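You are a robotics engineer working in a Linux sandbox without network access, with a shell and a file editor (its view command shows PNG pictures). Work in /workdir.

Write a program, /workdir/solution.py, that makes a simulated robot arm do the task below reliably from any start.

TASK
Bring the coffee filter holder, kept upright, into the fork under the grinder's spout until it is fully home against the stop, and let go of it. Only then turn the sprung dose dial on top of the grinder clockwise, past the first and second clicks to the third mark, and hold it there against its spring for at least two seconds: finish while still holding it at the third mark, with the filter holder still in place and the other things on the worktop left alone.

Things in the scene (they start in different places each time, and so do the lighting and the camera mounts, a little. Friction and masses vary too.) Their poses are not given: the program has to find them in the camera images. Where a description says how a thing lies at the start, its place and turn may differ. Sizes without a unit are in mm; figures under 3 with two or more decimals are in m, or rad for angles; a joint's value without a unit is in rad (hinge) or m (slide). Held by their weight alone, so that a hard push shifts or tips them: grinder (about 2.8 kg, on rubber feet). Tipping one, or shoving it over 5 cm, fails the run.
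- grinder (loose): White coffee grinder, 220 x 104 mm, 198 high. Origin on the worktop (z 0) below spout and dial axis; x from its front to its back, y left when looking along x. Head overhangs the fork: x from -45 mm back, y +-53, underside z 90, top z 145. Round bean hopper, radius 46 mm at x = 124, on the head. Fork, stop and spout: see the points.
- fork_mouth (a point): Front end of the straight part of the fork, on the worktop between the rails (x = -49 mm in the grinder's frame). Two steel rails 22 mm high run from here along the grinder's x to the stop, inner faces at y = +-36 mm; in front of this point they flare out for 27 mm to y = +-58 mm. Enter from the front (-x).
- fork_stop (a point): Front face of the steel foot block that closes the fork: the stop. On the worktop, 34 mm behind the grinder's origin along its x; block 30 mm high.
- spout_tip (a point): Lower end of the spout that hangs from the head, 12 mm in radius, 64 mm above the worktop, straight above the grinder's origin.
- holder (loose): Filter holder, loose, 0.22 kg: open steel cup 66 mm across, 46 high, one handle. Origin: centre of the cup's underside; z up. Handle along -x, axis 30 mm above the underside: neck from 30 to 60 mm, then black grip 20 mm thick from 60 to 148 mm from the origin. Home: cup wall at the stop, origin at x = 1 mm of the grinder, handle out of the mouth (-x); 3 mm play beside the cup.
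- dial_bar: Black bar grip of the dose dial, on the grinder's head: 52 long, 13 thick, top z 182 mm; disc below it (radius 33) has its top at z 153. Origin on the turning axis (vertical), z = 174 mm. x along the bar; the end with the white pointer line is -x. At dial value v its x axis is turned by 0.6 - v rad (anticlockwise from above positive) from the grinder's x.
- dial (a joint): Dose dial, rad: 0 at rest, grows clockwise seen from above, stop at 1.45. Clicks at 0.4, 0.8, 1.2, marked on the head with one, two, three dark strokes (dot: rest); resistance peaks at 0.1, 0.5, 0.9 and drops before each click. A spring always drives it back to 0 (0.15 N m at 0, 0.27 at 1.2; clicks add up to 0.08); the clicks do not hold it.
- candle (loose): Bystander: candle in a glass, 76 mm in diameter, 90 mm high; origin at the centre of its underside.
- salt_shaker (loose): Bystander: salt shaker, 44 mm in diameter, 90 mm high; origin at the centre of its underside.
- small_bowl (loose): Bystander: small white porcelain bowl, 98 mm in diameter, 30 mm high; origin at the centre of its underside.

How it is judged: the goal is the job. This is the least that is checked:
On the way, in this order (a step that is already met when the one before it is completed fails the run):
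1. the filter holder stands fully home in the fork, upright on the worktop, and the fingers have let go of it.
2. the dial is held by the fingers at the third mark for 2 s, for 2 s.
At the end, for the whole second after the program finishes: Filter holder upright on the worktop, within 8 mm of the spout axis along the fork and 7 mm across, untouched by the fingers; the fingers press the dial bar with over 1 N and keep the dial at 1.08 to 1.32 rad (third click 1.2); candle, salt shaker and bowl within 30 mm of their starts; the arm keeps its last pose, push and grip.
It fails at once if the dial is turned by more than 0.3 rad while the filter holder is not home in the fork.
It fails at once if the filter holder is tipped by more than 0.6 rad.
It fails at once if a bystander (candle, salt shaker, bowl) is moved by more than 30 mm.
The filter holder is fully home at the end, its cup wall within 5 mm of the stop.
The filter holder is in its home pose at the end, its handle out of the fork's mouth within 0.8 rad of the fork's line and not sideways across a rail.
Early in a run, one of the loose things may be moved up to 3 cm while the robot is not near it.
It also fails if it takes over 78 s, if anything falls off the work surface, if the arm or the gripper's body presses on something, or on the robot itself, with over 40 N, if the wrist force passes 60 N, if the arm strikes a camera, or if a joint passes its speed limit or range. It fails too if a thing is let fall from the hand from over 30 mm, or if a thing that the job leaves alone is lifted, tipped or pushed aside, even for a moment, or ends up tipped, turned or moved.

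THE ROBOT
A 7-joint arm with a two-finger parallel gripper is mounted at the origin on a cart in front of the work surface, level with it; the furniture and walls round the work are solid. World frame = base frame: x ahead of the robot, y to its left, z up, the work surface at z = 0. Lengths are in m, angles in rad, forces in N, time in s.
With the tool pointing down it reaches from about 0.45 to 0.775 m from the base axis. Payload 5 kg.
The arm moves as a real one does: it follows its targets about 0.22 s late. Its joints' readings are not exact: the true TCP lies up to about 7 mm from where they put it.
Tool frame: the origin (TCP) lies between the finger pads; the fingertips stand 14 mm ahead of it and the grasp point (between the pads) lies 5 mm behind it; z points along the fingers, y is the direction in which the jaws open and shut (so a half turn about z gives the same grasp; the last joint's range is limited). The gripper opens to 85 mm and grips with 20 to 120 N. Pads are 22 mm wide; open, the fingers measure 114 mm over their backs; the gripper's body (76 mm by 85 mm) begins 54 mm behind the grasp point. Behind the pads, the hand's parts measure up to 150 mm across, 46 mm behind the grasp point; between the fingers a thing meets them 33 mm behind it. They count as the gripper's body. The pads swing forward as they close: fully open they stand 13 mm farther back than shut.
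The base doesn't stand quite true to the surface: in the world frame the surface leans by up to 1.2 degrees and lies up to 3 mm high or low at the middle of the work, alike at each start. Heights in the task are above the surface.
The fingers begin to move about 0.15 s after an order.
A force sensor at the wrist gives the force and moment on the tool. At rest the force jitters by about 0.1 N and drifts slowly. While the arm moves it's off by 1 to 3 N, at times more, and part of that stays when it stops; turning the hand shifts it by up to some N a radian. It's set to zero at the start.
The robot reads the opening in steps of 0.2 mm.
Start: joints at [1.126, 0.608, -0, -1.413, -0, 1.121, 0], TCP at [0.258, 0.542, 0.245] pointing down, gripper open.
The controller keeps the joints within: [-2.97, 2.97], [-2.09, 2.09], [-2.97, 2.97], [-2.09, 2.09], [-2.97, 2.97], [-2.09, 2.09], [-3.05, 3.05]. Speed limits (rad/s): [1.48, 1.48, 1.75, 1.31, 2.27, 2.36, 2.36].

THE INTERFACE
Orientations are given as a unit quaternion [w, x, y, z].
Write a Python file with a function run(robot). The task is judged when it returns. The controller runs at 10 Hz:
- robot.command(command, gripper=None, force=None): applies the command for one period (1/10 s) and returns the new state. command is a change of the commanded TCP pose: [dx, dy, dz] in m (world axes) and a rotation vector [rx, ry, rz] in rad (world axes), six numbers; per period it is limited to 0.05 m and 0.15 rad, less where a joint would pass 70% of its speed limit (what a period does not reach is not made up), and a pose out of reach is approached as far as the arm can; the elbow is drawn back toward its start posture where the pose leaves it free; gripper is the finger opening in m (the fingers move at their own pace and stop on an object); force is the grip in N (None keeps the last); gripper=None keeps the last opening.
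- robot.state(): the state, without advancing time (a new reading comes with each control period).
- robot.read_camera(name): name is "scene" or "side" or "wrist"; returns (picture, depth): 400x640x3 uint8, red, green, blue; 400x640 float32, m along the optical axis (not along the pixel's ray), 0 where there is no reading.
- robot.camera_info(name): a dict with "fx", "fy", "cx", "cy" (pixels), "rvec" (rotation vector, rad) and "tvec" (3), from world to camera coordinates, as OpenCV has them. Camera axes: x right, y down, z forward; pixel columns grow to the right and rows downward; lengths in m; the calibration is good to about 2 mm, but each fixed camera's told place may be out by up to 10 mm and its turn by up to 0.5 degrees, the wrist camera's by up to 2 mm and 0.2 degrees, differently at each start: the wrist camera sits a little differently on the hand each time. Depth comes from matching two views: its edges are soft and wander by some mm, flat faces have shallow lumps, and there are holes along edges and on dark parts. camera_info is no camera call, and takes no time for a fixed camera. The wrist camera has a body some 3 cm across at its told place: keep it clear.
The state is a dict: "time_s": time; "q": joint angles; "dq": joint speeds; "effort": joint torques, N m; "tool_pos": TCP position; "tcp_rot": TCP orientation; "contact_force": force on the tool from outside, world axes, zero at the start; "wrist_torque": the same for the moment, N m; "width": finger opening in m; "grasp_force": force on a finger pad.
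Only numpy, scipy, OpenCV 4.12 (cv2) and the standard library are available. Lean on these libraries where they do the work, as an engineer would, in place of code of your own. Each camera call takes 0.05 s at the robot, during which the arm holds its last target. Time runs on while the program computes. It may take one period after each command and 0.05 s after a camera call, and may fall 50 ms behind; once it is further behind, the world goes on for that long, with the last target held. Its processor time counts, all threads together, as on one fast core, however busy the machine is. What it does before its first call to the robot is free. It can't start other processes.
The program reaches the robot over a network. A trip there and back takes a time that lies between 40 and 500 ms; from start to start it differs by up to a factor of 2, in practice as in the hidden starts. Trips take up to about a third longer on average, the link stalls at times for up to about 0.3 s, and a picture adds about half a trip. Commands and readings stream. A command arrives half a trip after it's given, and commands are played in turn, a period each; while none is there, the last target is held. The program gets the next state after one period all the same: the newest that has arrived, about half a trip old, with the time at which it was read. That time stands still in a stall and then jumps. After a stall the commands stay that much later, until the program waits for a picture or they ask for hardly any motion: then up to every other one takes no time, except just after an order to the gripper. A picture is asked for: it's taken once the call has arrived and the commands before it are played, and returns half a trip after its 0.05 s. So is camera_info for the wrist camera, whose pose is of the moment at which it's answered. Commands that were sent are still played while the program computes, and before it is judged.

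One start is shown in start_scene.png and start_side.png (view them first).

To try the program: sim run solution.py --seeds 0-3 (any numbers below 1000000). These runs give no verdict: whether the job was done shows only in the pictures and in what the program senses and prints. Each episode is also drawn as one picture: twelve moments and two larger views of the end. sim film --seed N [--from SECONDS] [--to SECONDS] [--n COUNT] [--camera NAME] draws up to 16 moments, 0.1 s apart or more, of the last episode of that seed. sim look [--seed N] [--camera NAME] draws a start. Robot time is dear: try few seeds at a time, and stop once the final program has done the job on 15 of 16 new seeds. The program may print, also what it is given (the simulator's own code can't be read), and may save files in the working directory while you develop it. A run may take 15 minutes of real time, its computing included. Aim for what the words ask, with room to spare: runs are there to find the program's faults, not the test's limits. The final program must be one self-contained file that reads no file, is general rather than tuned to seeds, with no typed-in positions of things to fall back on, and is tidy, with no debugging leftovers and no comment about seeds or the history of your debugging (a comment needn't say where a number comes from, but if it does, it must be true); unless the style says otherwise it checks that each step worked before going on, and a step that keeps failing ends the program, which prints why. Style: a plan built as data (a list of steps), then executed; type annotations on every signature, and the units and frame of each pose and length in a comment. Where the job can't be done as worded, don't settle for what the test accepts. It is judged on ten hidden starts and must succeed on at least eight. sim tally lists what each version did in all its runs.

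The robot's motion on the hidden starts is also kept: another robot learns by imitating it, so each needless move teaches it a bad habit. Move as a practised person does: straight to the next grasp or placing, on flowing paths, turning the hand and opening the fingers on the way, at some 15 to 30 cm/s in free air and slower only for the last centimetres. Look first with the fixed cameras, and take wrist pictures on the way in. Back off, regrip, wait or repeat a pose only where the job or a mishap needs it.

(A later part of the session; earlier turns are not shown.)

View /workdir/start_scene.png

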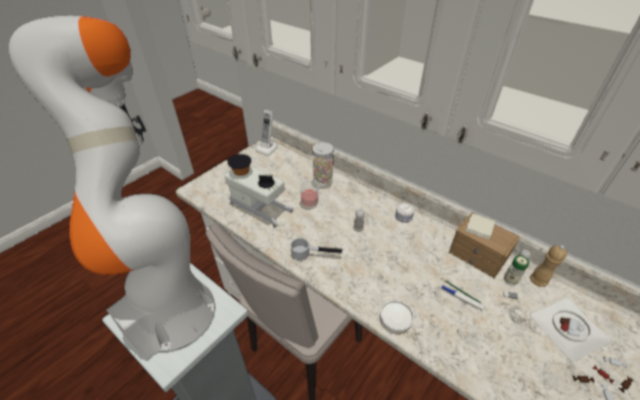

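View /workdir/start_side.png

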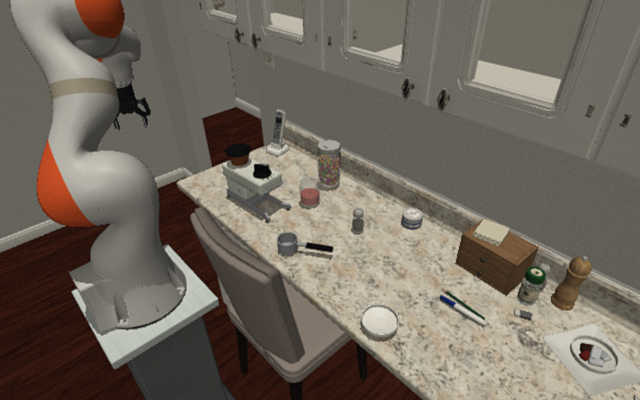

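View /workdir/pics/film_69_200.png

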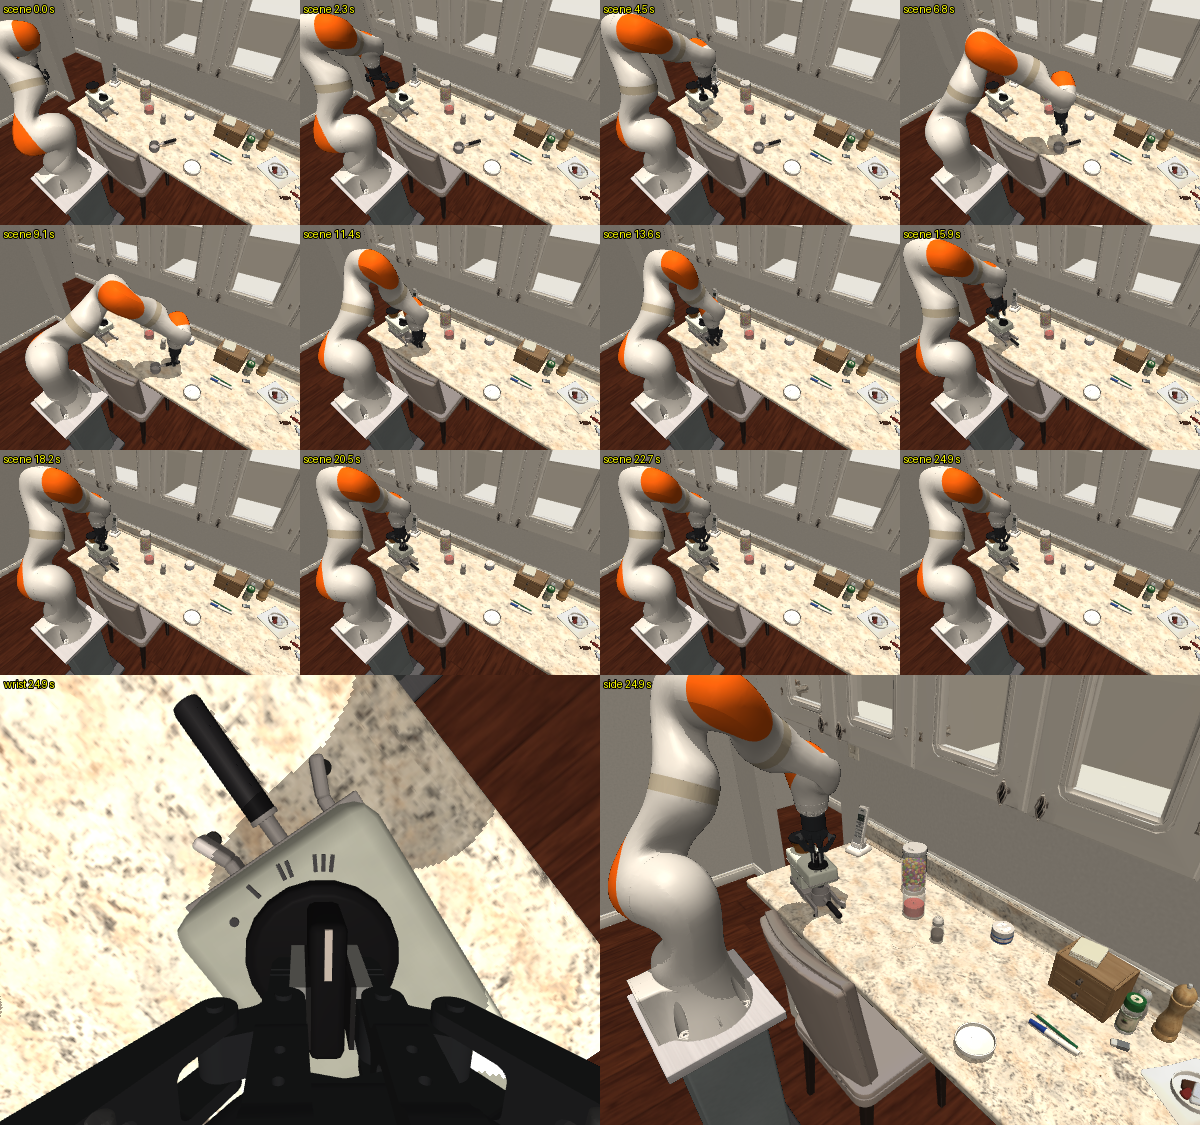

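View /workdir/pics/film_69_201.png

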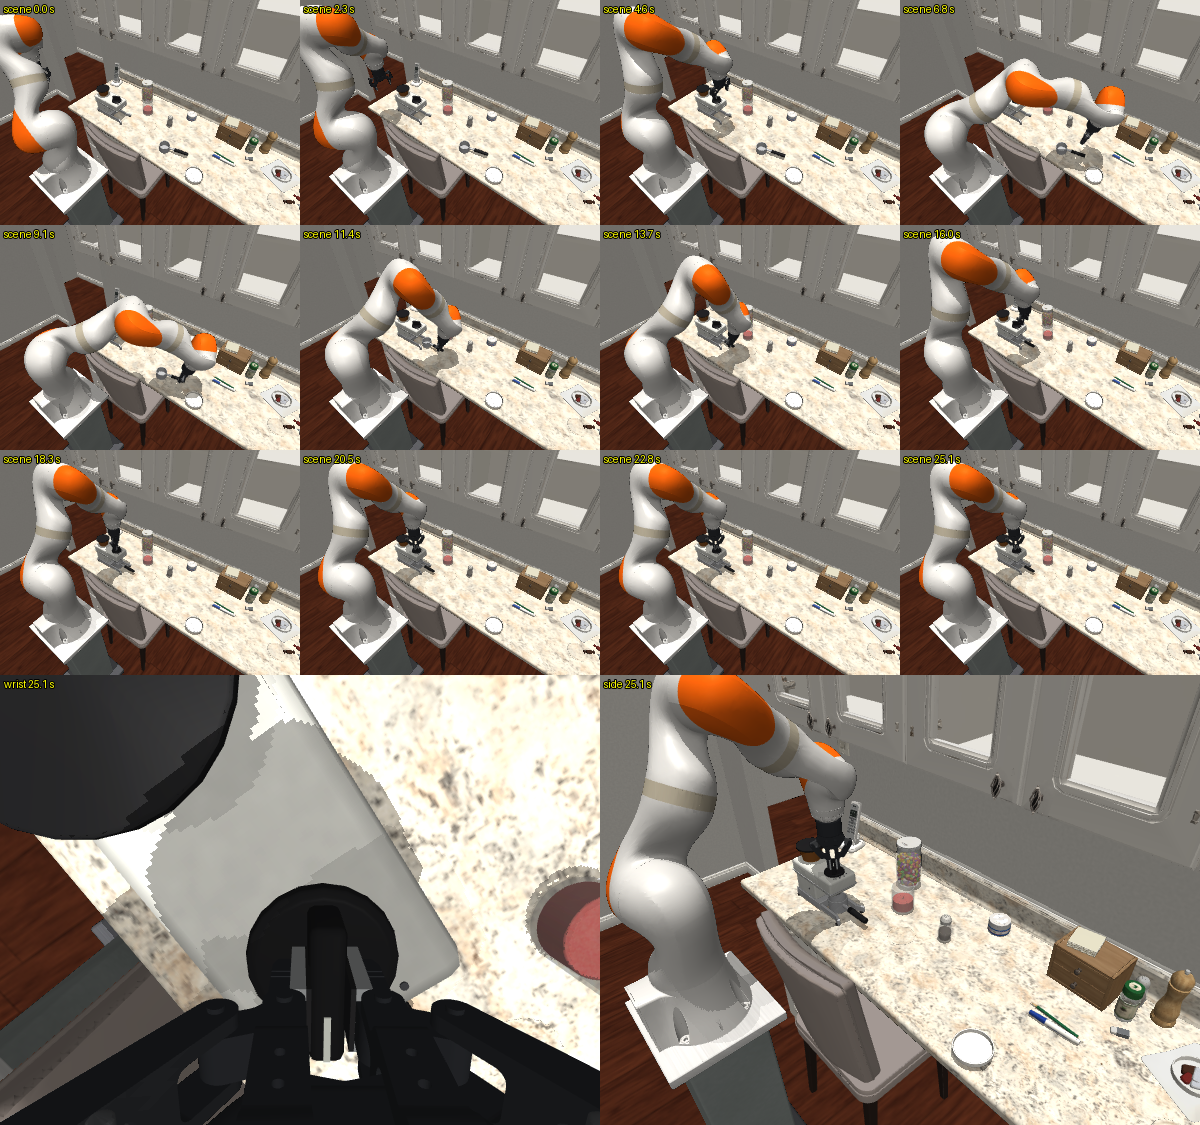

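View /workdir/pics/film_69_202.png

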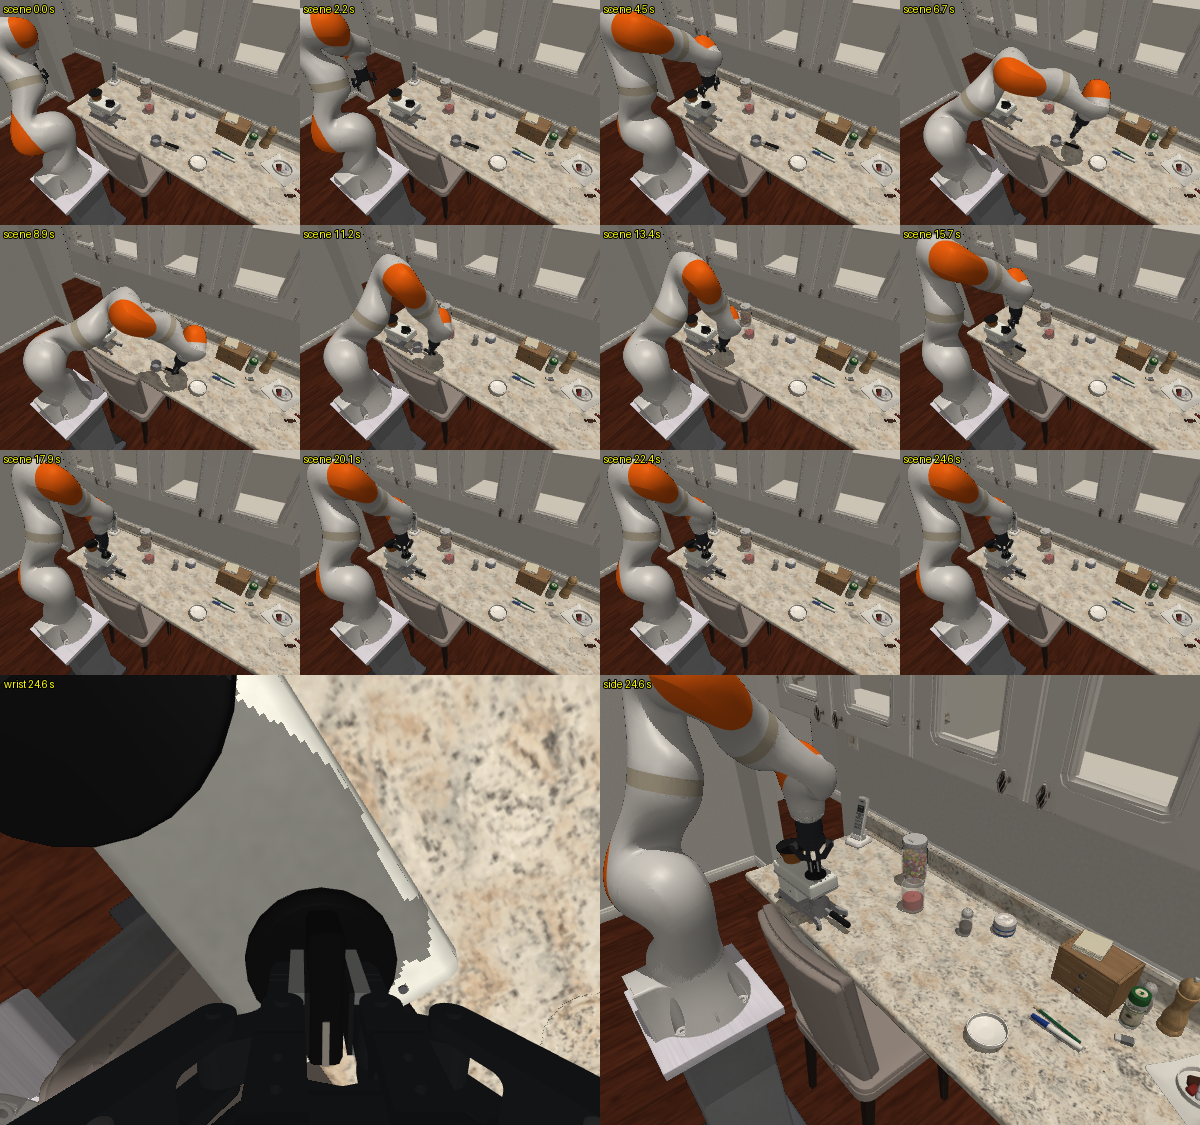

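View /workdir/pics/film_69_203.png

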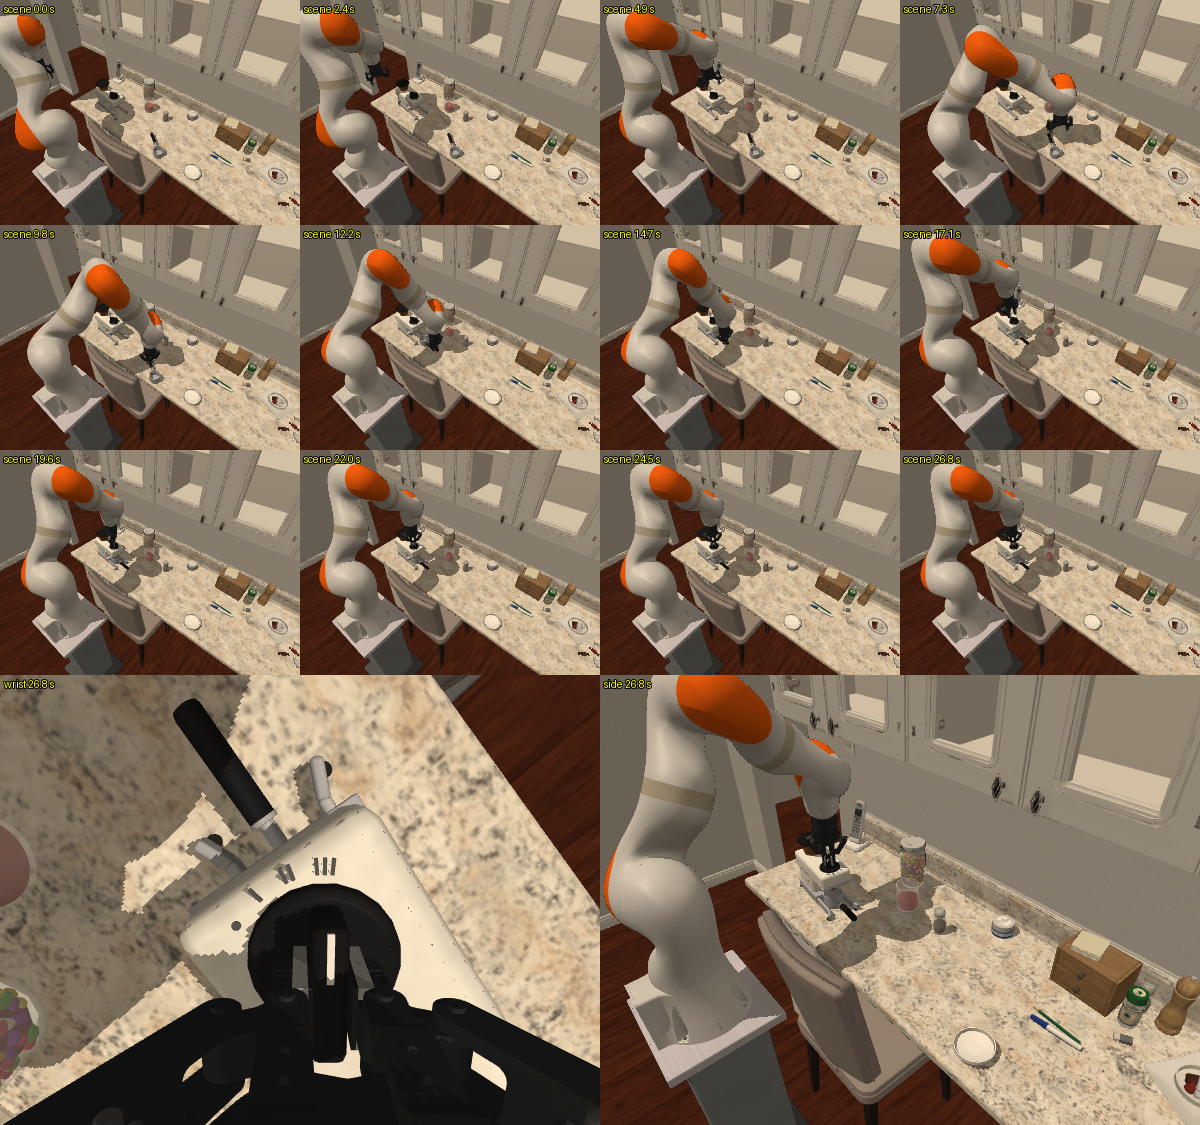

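```bash
cd /workdir && sim run solution.py --seeds 204-207
```

```text
seed 204: ran (25.78 s, 0.72 s of it while the program computed)
  peaks (forces smoothed over 0.04 s; joint_speed as a share of its limit): {'wrist_N': 15.95, 'joint_speed': 0.39}
  printed:
    The filter holder is home and the dial is held at the third mark.
seed 205: ran (23.28 s, 0.73 s of it while the program computed)
  peaks (forces smoothed over 0.04 s; joint_speed as a share of its limit): {'wrist_N': 13.7, 'joint_speed': 0.41}
  printed:
    The filter holder is home and the dial is held at the third mark.
seed 206: ran (25.13 s, 0.78 s of it while the program computed)
  peaks (forces smoothed over 0.04 s; joint_speed as a share of its limit): {'wrist_N': 15.33, 'joint_speed': 0.46}
  printed:
    The filter holder is home and the dial is held at the third mark.
seed 207: ran (24.66 s, 0.73 s of it while the program computed)
  peaks (forces smoothed over 0.04 s; joint_speed as a share of its limit): {'wrist_N': 12.75, 'joint_speed': 0.48}
  printed:
    The filter holder is home and the dial is held at the third mark.
seed 204 drawn, picture: /workdir/pics/film_73_204.png
seed 205 drawn, picture: /workdir/pics/film_73_205.png
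seed 206 drawn, picture: /workdir/pics/film_73_206.png
seed 207 drawn, picture: /workdir/pics/film_73_207.png
4 run
```

View /workdir/pics/film_73_204.png

View /workdir/pics/film_73_205.png

View /workdir/pics/film_73_206.png

View /workdir/pics/film_73_207.png

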